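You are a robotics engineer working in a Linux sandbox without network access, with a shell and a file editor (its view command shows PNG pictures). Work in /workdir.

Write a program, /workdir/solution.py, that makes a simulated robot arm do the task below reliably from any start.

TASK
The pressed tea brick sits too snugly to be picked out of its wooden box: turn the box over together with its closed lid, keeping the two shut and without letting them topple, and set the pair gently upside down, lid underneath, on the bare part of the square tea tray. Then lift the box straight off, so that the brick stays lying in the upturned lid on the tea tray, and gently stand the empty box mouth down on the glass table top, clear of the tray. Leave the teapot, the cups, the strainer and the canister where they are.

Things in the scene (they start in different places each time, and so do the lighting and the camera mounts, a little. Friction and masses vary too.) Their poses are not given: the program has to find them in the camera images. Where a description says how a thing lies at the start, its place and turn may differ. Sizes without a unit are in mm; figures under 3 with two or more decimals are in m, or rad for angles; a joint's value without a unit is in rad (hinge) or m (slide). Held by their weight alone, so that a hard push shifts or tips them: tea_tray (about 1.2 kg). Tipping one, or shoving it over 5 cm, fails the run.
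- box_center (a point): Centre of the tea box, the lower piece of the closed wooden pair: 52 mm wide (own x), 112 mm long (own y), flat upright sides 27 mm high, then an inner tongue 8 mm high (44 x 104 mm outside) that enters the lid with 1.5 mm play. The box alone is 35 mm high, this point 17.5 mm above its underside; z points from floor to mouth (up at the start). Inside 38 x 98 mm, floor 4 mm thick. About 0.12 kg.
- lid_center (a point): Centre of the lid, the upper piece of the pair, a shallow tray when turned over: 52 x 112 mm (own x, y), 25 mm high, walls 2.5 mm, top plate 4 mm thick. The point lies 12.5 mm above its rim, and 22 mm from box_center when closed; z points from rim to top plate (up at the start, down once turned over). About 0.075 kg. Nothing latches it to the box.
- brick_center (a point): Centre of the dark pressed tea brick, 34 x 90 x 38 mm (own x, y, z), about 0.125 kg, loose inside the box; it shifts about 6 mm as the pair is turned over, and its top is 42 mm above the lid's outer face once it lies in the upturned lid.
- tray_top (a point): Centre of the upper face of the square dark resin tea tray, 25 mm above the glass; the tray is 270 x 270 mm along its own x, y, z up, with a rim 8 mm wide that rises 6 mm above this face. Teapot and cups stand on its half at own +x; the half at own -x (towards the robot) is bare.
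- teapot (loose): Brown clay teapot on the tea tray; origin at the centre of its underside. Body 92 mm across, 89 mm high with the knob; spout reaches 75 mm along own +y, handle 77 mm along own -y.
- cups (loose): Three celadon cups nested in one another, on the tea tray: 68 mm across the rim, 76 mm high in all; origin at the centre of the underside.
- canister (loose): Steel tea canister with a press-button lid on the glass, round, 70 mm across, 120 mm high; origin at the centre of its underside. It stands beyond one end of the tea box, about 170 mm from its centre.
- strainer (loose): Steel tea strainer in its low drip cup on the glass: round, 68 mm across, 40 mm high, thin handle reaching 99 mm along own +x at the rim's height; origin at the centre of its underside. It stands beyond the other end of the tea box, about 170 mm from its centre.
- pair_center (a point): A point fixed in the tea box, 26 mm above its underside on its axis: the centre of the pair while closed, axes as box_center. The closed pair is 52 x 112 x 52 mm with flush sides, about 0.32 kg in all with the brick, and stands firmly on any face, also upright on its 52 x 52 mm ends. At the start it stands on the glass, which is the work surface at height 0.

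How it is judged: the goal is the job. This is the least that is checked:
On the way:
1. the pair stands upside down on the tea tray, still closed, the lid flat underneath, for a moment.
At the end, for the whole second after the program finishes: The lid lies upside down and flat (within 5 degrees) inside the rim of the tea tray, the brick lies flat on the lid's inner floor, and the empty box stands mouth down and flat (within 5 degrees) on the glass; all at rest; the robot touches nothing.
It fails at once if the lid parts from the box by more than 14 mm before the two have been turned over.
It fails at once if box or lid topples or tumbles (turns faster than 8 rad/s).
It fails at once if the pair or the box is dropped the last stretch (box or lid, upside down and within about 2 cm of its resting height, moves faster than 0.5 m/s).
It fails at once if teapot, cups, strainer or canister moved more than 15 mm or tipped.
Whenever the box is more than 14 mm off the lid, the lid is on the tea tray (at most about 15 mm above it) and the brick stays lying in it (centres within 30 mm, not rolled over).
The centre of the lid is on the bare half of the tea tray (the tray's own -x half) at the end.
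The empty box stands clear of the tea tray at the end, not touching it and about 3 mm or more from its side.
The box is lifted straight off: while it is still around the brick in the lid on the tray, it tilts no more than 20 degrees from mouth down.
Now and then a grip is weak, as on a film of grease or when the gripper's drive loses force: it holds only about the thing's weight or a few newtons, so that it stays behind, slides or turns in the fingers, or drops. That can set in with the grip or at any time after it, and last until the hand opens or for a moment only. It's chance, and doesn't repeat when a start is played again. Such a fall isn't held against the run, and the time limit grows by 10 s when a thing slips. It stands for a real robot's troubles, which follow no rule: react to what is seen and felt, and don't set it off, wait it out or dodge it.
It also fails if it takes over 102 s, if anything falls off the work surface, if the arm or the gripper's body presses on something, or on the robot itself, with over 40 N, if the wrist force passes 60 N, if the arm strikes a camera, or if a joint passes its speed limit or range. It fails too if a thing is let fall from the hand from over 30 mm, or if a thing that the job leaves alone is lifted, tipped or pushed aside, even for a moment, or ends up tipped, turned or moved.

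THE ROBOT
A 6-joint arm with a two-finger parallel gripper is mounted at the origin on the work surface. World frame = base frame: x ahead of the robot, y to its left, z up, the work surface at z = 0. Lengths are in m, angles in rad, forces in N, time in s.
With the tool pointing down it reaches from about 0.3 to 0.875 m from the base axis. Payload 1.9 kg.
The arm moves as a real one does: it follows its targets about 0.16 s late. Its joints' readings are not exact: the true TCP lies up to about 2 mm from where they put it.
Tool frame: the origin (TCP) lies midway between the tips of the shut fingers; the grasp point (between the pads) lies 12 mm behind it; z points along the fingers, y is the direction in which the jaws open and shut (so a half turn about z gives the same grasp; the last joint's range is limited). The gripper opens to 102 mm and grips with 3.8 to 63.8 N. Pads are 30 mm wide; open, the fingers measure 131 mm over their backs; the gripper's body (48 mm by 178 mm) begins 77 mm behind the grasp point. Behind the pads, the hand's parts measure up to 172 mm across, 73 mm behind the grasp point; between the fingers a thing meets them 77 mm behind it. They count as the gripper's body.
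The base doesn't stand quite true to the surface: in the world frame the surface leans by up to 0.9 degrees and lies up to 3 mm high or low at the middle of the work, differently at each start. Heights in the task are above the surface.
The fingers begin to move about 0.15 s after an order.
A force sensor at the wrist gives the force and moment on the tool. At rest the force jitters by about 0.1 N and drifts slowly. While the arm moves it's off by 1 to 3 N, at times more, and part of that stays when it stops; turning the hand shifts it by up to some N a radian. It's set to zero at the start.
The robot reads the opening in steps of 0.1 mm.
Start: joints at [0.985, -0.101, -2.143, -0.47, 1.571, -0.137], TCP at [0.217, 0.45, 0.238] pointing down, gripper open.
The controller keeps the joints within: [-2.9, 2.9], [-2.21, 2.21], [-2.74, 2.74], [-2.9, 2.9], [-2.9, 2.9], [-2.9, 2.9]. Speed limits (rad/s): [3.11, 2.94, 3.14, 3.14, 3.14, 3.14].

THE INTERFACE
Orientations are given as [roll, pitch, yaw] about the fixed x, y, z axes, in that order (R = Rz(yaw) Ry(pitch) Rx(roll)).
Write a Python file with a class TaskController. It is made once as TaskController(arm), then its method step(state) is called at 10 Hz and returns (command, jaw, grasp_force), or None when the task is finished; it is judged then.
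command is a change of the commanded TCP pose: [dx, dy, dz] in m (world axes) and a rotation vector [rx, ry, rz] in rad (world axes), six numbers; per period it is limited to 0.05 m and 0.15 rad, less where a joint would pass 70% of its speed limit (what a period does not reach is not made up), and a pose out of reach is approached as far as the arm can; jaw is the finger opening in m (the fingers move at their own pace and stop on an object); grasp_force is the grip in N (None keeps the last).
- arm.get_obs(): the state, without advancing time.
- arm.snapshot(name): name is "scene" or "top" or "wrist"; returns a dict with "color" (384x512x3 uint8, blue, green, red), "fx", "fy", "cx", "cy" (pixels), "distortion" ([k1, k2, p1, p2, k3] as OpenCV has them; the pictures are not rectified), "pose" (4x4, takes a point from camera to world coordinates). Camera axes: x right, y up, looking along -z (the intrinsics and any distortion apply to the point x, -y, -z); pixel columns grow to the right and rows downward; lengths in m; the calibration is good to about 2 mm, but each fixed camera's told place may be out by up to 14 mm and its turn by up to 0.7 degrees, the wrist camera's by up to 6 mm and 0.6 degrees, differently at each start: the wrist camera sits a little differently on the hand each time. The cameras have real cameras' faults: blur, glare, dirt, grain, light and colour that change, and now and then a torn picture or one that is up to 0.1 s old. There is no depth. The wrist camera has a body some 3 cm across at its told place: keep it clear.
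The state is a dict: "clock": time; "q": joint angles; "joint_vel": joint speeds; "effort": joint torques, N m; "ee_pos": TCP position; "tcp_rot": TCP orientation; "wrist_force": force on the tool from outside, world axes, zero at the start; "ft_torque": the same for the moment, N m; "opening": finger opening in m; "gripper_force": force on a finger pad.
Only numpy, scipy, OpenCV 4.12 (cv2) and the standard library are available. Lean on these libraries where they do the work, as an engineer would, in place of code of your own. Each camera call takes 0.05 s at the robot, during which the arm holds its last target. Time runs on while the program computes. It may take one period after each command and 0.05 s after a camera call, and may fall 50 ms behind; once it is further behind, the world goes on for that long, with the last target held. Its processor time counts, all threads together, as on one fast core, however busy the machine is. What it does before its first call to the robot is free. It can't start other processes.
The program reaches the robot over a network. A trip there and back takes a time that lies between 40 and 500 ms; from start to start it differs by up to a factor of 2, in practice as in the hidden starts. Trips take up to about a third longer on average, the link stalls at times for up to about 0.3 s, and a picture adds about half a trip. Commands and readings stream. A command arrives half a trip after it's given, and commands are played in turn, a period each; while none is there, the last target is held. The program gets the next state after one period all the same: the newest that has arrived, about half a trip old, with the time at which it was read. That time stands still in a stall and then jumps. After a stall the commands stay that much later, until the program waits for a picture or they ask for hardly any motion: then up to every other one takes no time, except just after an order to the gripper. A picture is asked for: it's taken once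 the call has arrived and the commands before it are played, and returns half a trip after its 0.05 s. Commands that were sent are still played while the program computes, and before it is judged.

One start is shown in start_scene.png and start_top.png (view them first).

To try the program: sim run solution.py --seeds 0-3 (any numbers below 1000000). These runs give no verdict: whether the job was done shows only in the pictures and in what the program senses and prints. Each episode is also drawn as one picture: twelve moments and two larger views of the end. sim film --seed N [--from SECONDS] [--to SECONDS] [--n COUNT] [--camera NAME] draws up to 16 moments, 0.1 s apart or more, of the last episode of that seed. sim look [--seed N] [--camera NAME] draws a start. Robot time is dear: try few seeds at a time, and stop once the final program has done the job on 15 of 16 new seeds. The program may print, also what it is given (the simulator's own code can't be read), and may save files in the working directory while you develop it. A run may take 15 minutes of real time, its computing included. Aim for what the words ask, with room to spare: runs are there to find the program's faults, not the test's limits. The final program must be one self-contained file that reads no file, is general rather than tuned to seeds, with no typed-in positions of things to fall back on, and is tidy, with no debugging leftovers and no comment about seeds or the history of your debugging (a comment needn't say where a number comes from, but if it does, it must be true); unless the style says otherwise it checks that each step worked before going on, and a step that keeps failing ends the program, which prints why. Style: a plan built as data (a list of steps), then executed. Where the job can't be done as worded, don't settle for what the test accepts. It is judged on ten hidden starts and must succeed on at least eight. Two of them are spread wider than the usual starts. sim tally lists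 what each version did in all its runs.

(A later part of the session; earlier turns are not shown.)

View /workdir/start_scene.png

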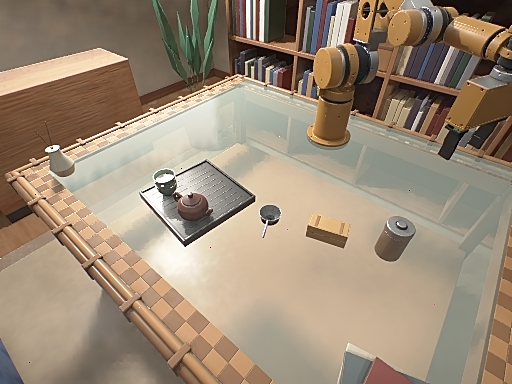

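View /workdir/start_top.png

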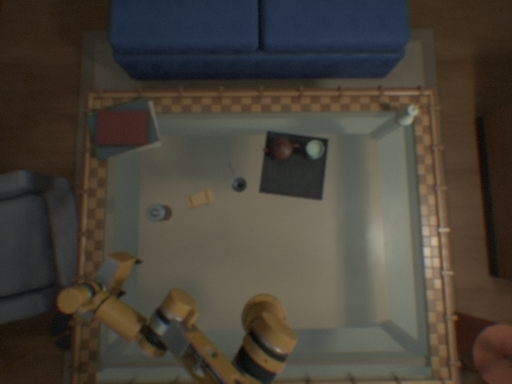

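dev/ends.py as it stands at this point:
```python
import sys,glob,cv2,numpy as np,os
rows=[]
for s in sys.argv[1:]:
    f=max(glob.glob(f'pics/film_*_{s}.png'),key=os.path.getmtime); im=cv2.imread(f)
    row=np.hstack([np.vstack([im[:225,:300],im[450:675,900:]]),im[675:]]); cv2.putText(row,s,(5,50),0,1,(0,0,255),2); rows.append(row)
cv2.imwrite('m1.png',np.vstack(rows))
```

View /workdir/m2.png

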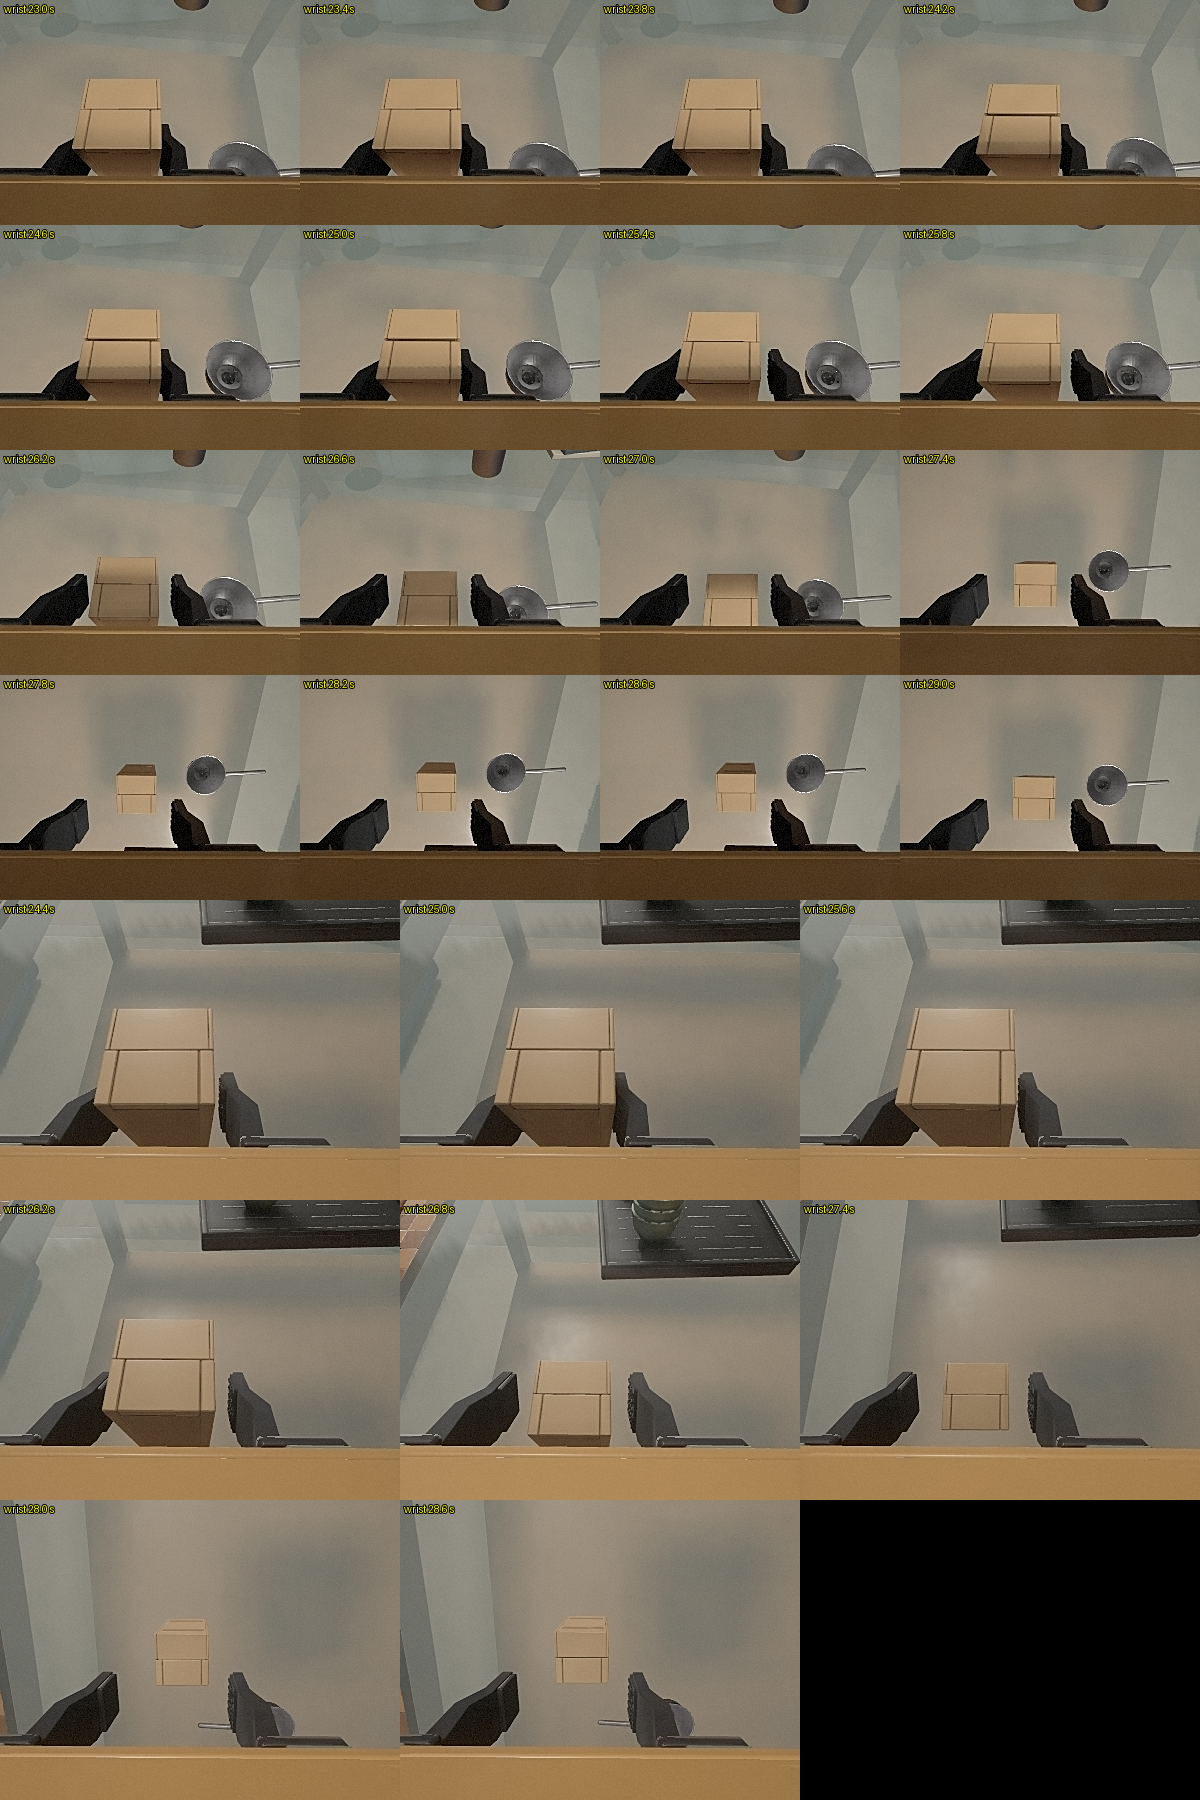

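```bash
cd /workdir && sim run solution.py --seeds 304-307 && python3 dev/ends.py 304 305 306 307
```

View /workdir/m1.png

```text
seed 304: ran (50.08 s, 1.02 s of it while the program computed)
  peaks (forces smoothed over 0.04 s; joint_speed as a share of its limit): {'wrist_N': 12.77, 'joint_speed': 0.46}
  printed:
    48.5 s: done
seed 305: ran (58.13 s, 1.45 s of it while the program computed)
  peaks (forces smoothed over 0.04 s; joint_speed as a share of its limit): {'wrist_N': 15.21, 'joint_speed': 0.48}
  printed:
    56.5 s: done
seed 306: ran (54.39 s, 0.75 s of it while the program computed)
  peaks (forces smoothed over 0.04 s; joint_speed as a share of its limit): {'wrist_N': 21.1, 'joint_speed': 0.47}
  printed:
    52.7 s: done
seed 307: ran (65.21 s, 1.16 s of it while the program computed)
  peaks (forces smoothed over 0.04 s; joint_speed as a share of its limit): {'wrist_N': 13.05, 'joint_speed': 0.48}
  printed:
    13.6 s: could not turn the pair on end: the grip has gone weak
    63.5 s: done
seed 304 drawn, picture: /workdir/pics/film_68_304.png
seed 305 drawn, picture: /workdir/pics/film_68_305.png
seed 306 drawn, picture: /workdir/pics/film_68_306.png
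seed 307 drawn, picture: /workdir/pics/film_68_307.png
4 run
```

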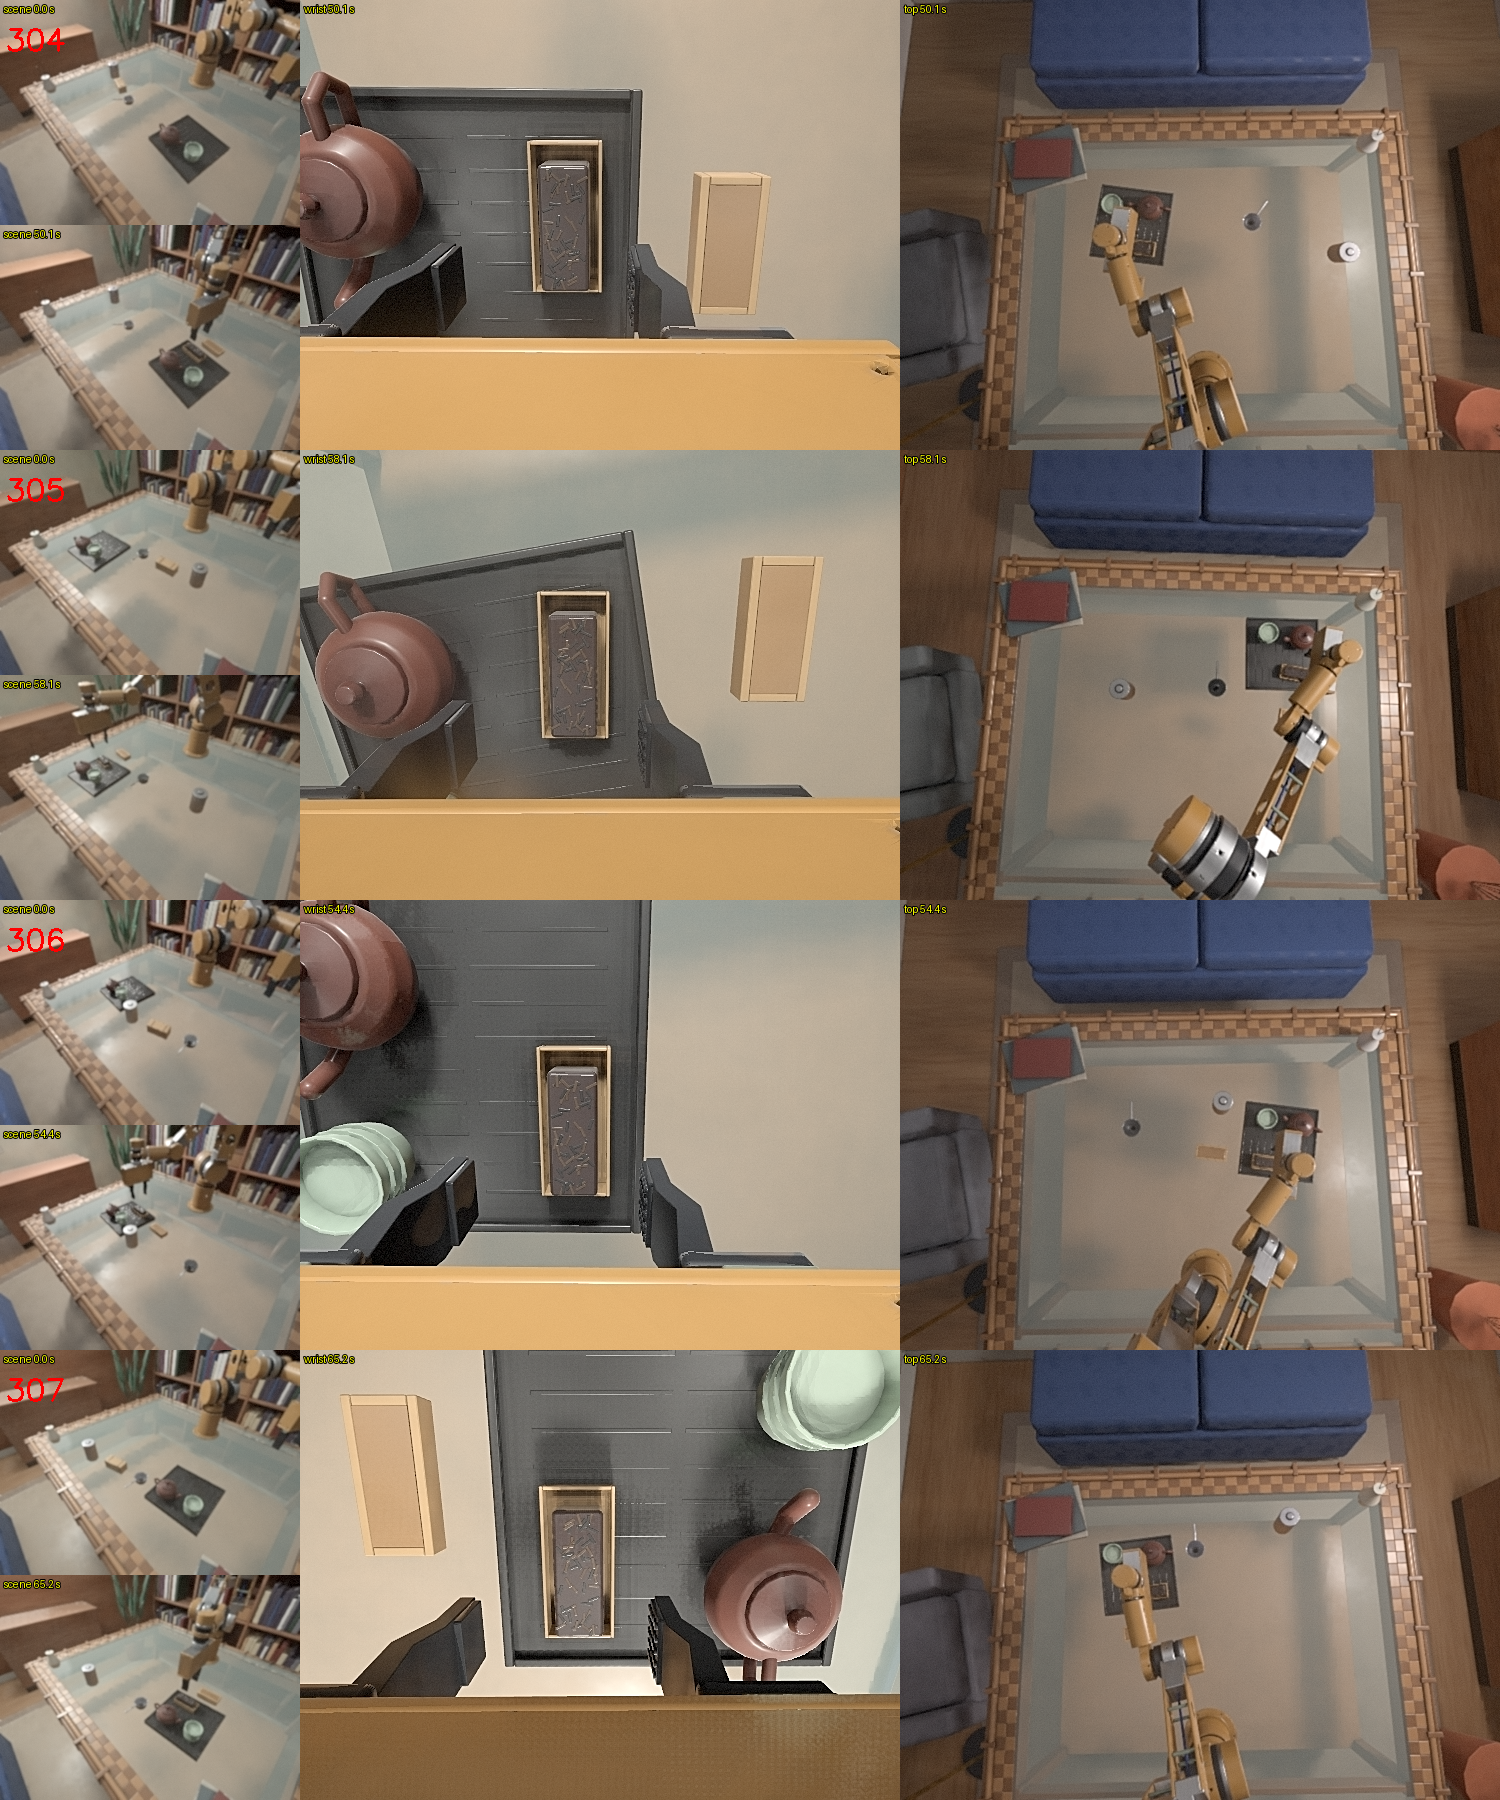

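```bash
cd /workdir && a=$(sim film --seed 307 --from 12.8 --to 20.3 --n 16 --camera wrist | sed 's/.*: //'); b=$(sim film --seed 306 --from 13 --to 50 --n 16 --camera wrist | sed 's/.*: //'); python3 -c "
import cv2,numpy as np,sys
a,b=cv2.imread('$a'),cv2.imread('$b'); cv2.imwrite('m2.png',np.vstack([a,b]))"
```

View /workdir/m2.png

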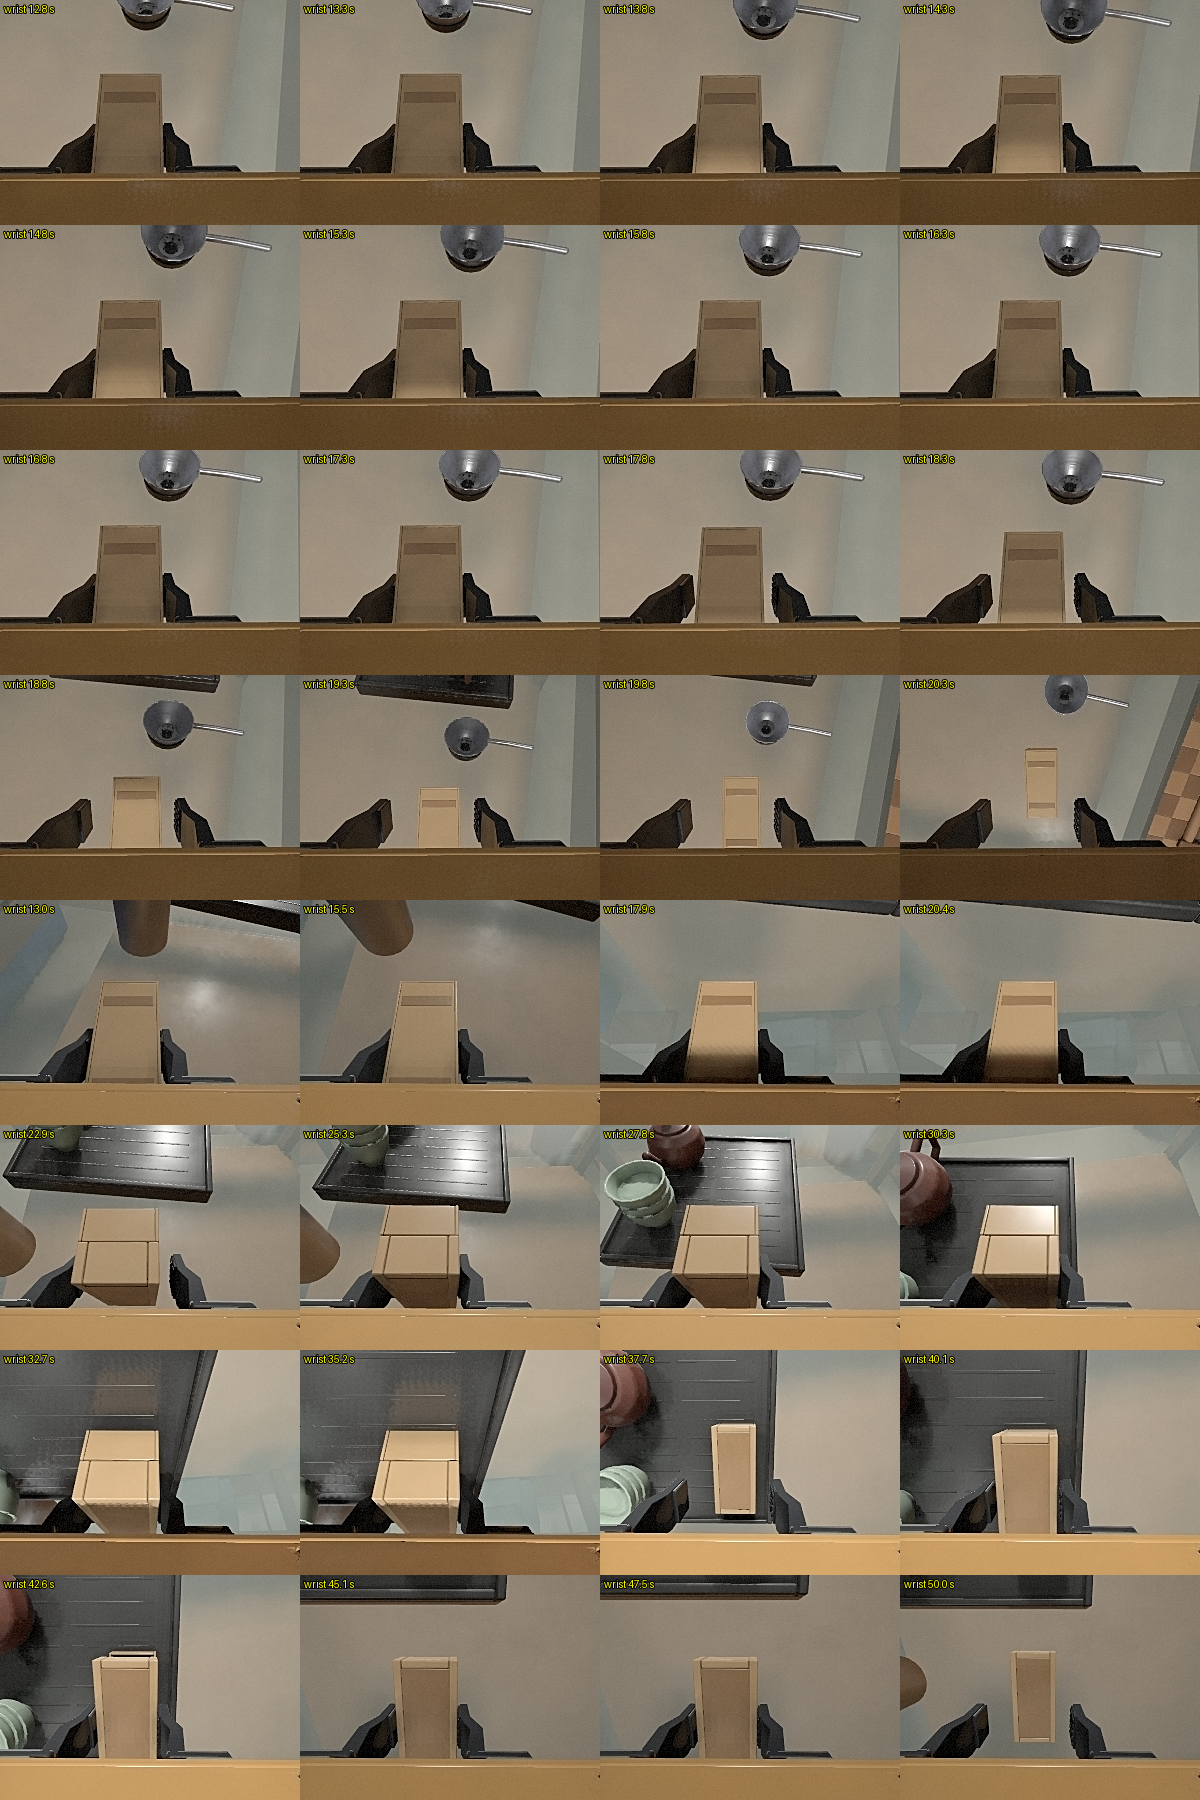

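```bash
cd /workdir && sim run solution.py --seeds 308-311 && python3 dev/ends.py 308 309 310 311
```

View /workdir/m1.png

```text
seed 308: ran (53.11 s, 2.6 s of it while the program computed)
  peaks (forces smoothed over 0.04 s; joint_speed as a share of its limit): {'wrist_N': 9.64, 'joint_speed': 0.48}
  printed:
    51.5 s: done
seed 309: ran (50.82 s, 0.77 s of it while the program computed)
  peaks (forces smoothed over 0.04 s; joint_speed as a share of its limit): {'wrist_N': 9.44, 'joint_speed': 0.42}
  printed:
    49.3 s: done
seed 310: ran (52.9 s, 2.81 s of it while the program computed)
  peaks (forces smoothed over 0.04 s; joint_speed as a share of its limit): {'wrist_N': 7.4, 'joint_speed': 0.45}
  printed:
    51.4 s: done
seed 311: ran (66.88 s, 1.35 s of it while the program computed)
  peaks (forces smoothed over 0.04 s; joint_speed as a share of its limit): {'wrist_N': 8.95, 'joint_speed': 0.43}
  printed:
    12.0 s: could not lift the pair: the grip has gone weak
    20.2 s: could not lift the pair: the grip has gone weak
    65.3 s: done
seed 308 drawn, picture: /workdir/pics/film_72_308.png
seed 309 drawn, picture: /workdir/pics/film_72_309.png
seed 310 drawn, picture: /workdir/pics/film_72_310.png
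seed 311 drawn, picture: /workdir/pics/film_72_311.png
4 run
```

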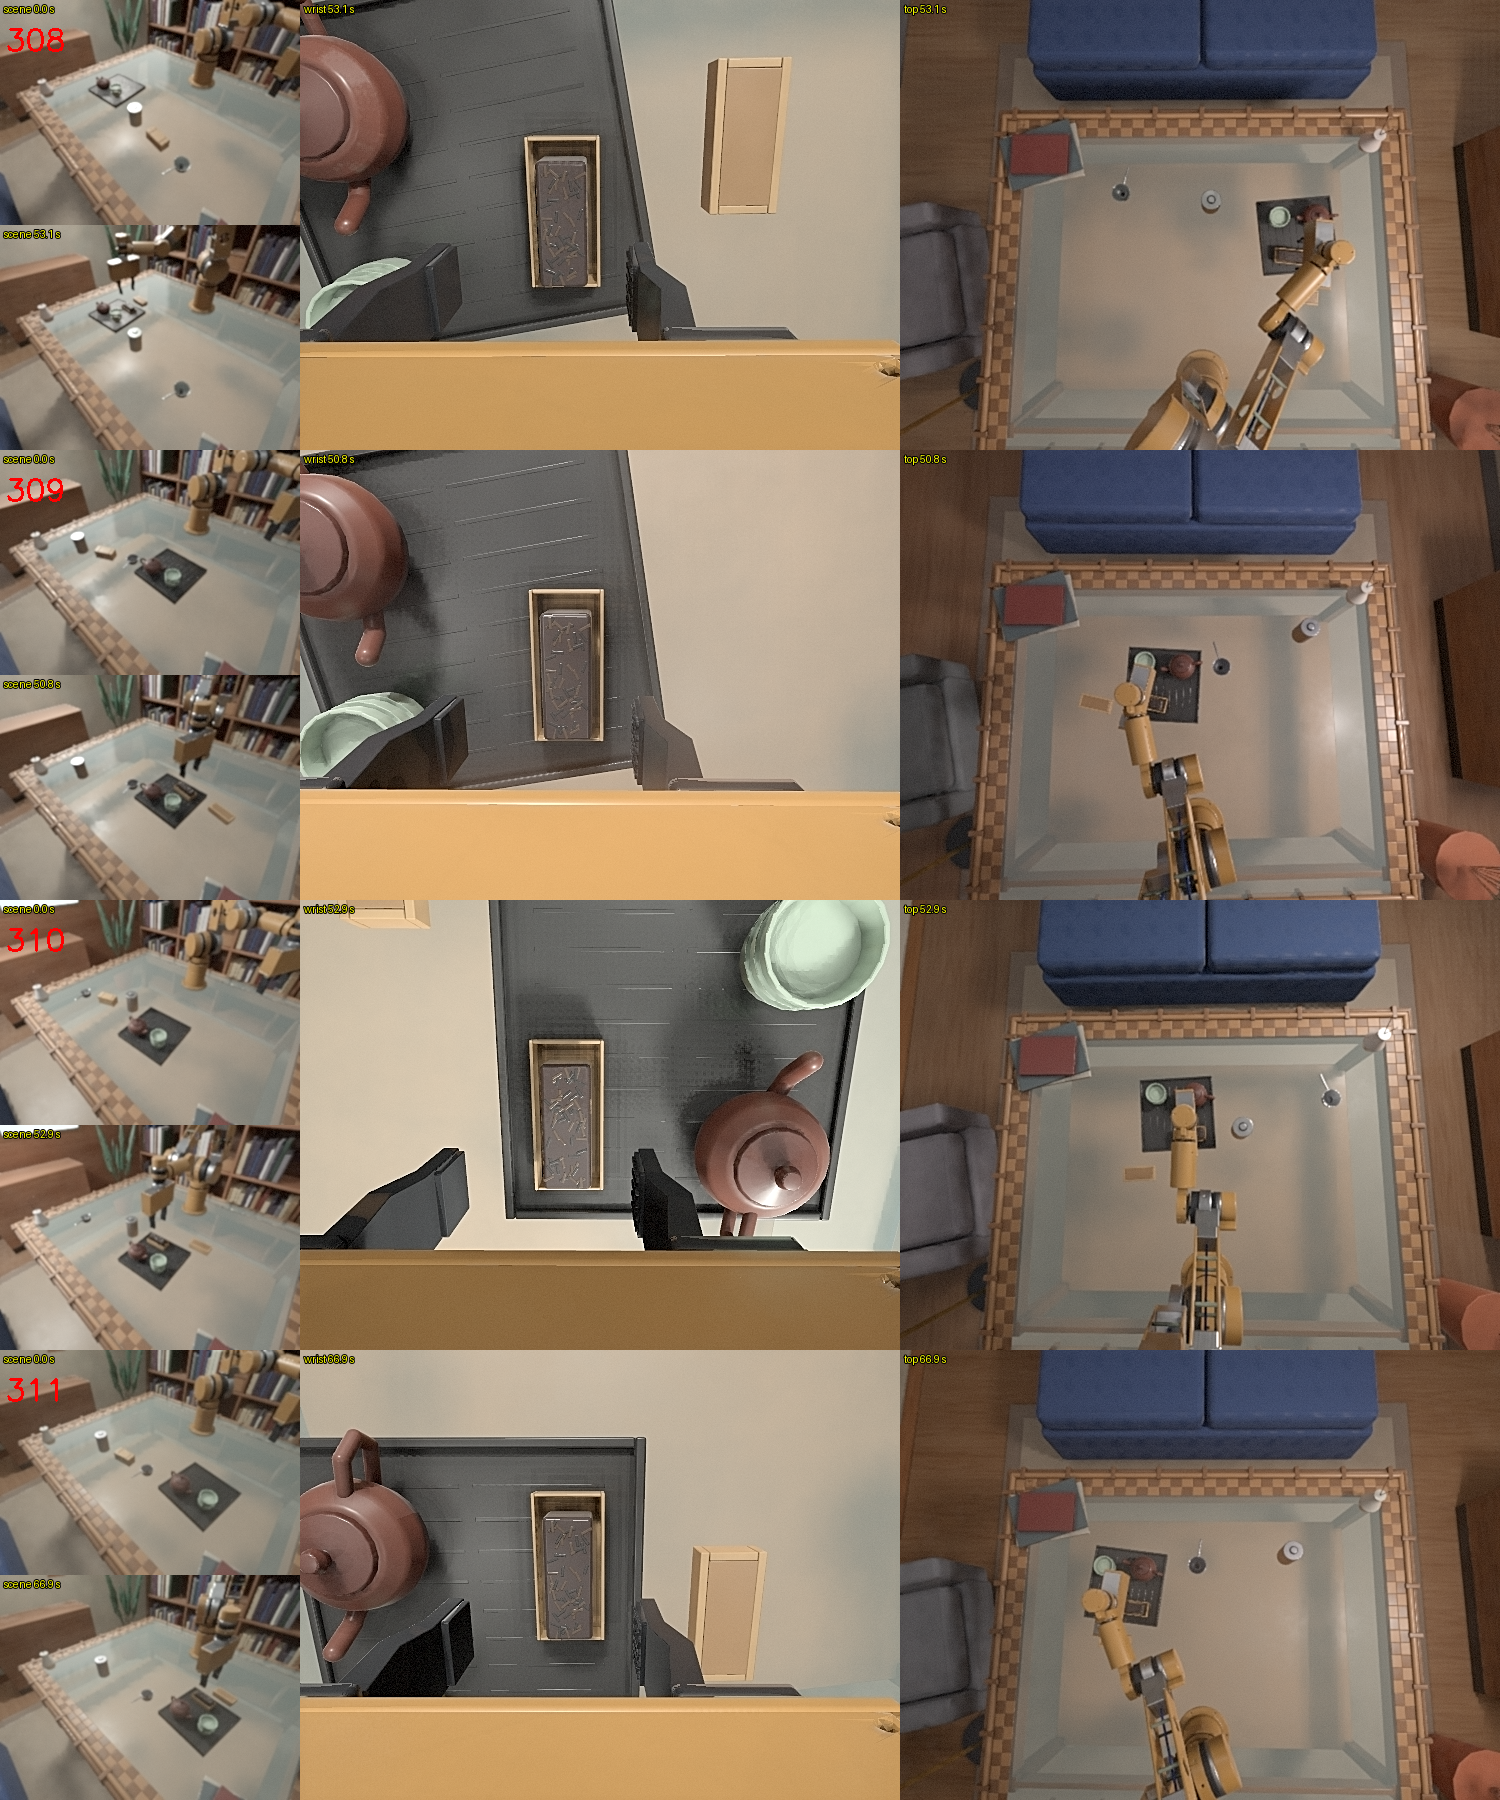

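```bash
cd /workdir && sim run solution.py --seeds 312-315 && python3 dev/ends.py 312 313 314 315
```

View /workdir/m1.png

```text
seed 312: ran (59.66 s, 1.3 s of it while the program computed)
  peaks (forces smoothed over 0.04 s; joint_speed as a share of its limit): {'wrist_N': 10.59, 'joint_speed': 0.47}
  printed:
    12.5 s: could not lift the pair: the grip has gone weak
    58.1 s: done
seed 313: ran (52.22 s, 0.83 s of it while the program computed)
  peaks (forces smoothed over 0.04 s; joint_speed as a share of its limit): {'wrist_N': 5.59, 'joint_speed': 0.47}
  printed:
    50.6 s: done
seed 314: ran (54.14 s, 1.43 s of it while the program computed)
  peaks (forces smoothed over 0.04 s; joint_speed as a share of its limit): {'wrist_N': 14.88, 'joint_speed': 0.47}
  printed:
    52.5 s: done
seed 315: ran (51.64 s, 0.78 s of it while the program computed)
  peaks (forces smoothed over 0.04 s; joint_speed as a share of its limit): {'wrist_N': 12.76, 'joint_speed': 0.42}
  printed:
    50.0 s: done
seed 312 drawn, picture: /workdir/pics/film_76_312.png
seed 313 drawn, picture: /workdir/pics/film_76_313.png
seed 314 drawn, picture: /workdir/pics/film_76_314.png
seed 315 drawn, picture: /workdir/pics/film_76_315.png
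4 run
```

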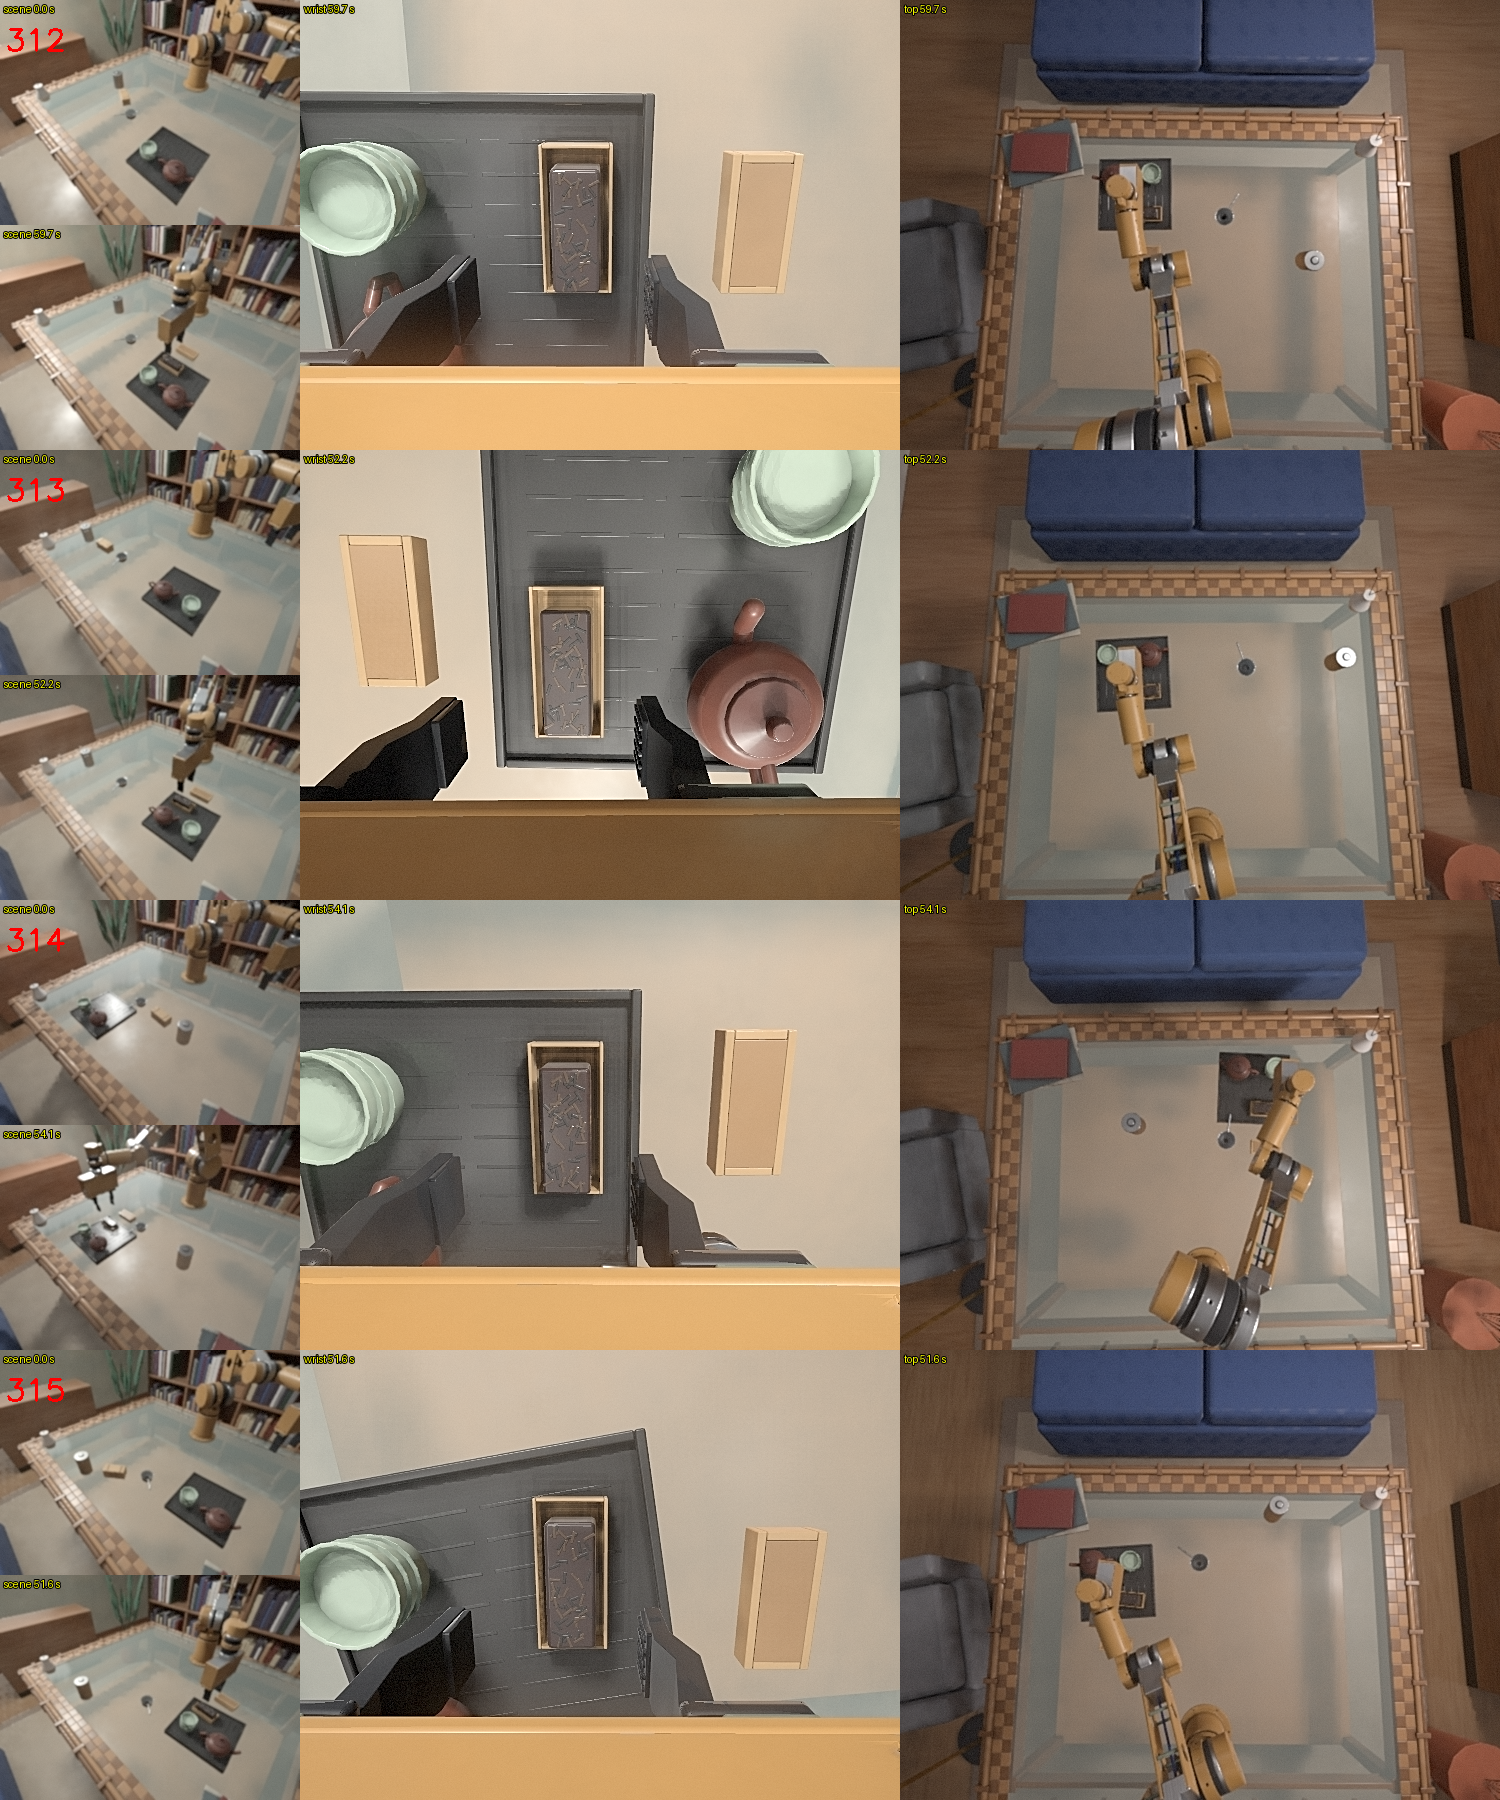

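```bash
cd /workdir && md5sum solution.py && sim tally; grep -n -i "seed\|debug\|todo\|open(\|pickle" solution.py; grep -n "print(" solution.py; a=$(sim film --seed 311 --from 11.5 --to 23.5 --n 16 --camera wrist | sed 's/.*: //'); b=$(sim film --seed 312 --from 12 --to 15 --n 16 --camera wrist | sed 's/.*: //'); python3 -c "
import cv2,numpy as np,sys
a,b=cv2.imread('$a'),cv2.imread('$b'); cv2.imwrite('m2.png',np.vstack([a,b]))"
```

View /workdir/m2.png

```text
d832afc5a974dffed2f87a7b0241a894  solution.py
version 1, dev/snap.py: 12 runs, on seeds 0-11; peak wrist force 0 N, highest fall 0 mm, largest shift of a thing to be left alone 0 mm
version 2, dev/explore.py: 1 runs, on seeds 3; peak wrist force 36 N, highest fall 0 mm, largest shift of a thing to be left alone 0 mm
version 3, dev/wrap.py: 2 runs, on seeds 0-1; peak wrist force 60 N, highest fall 0 mm, largest shift of a thing to be left alone 0 mm
version 4, dev/wrap.py: 12 runs, on seeds 2-11,113,115; peak wrist force 41 N, highest fall 4 mm, largest shift of a thing to be left alone 0 mm
version 5, dev/inj.py: 8 runs, on seeds 3-5,7-8,10-11; peak wrist force 28 N, highest fall 17 mm, largest shift of a thing to be left alone 0 mm
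version 6, solution.py: 16 runs, on seeds 100-115; peak wrist force 21 N, highest fall 2 mm, largest shift of a thing to be left alone 0 mm
version 7, dev/wrap.py: 3 runs, on seeds 113,115,201; peak wrist force 21 N, highest fall 0 mm, largest shift of a thing to be left alone 0 mm
version 8, solution.py: 6 runs, on seeds 113,115,200-203; peak wrist force 14 N, highest fall 0 mm, largest shift of a thing to be left alone 0 mm
version 9, solution.py as it stands: 16 runs, on seeds 300-315; peak wrist force 21 N, highest fall 3 mm, largest shift of a thing to be left alone 0 mm
979:            print(f"{self.state['clock']:.1f} s: done")
981:            print(f"{self.state['clock']:.1f} s: stopped, because {reason}")
989:                print(f"{self.state['clock']:.1f} s: could not {step.what}: {reason}")
1341:                print(f"{self.state['clock']:.1f} s: while putting it down, {reason}")
```

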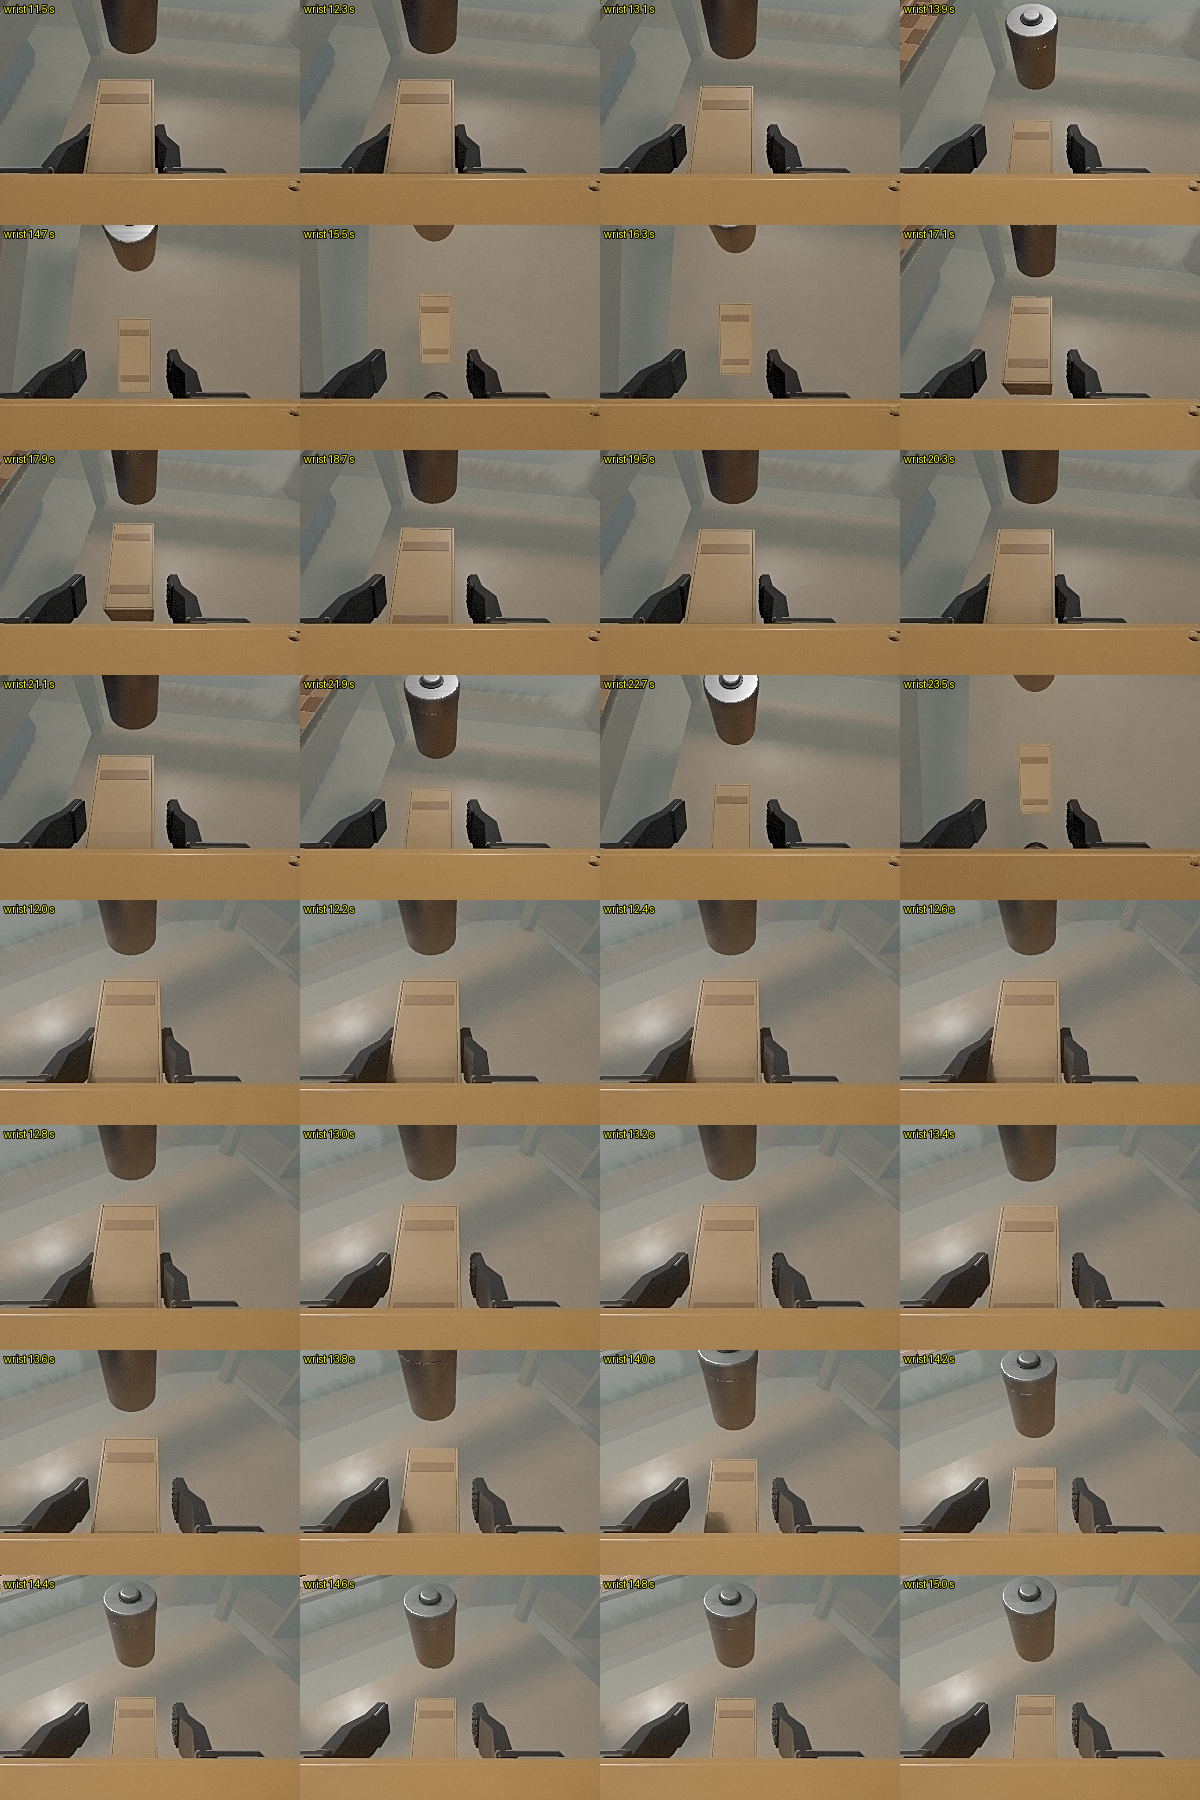

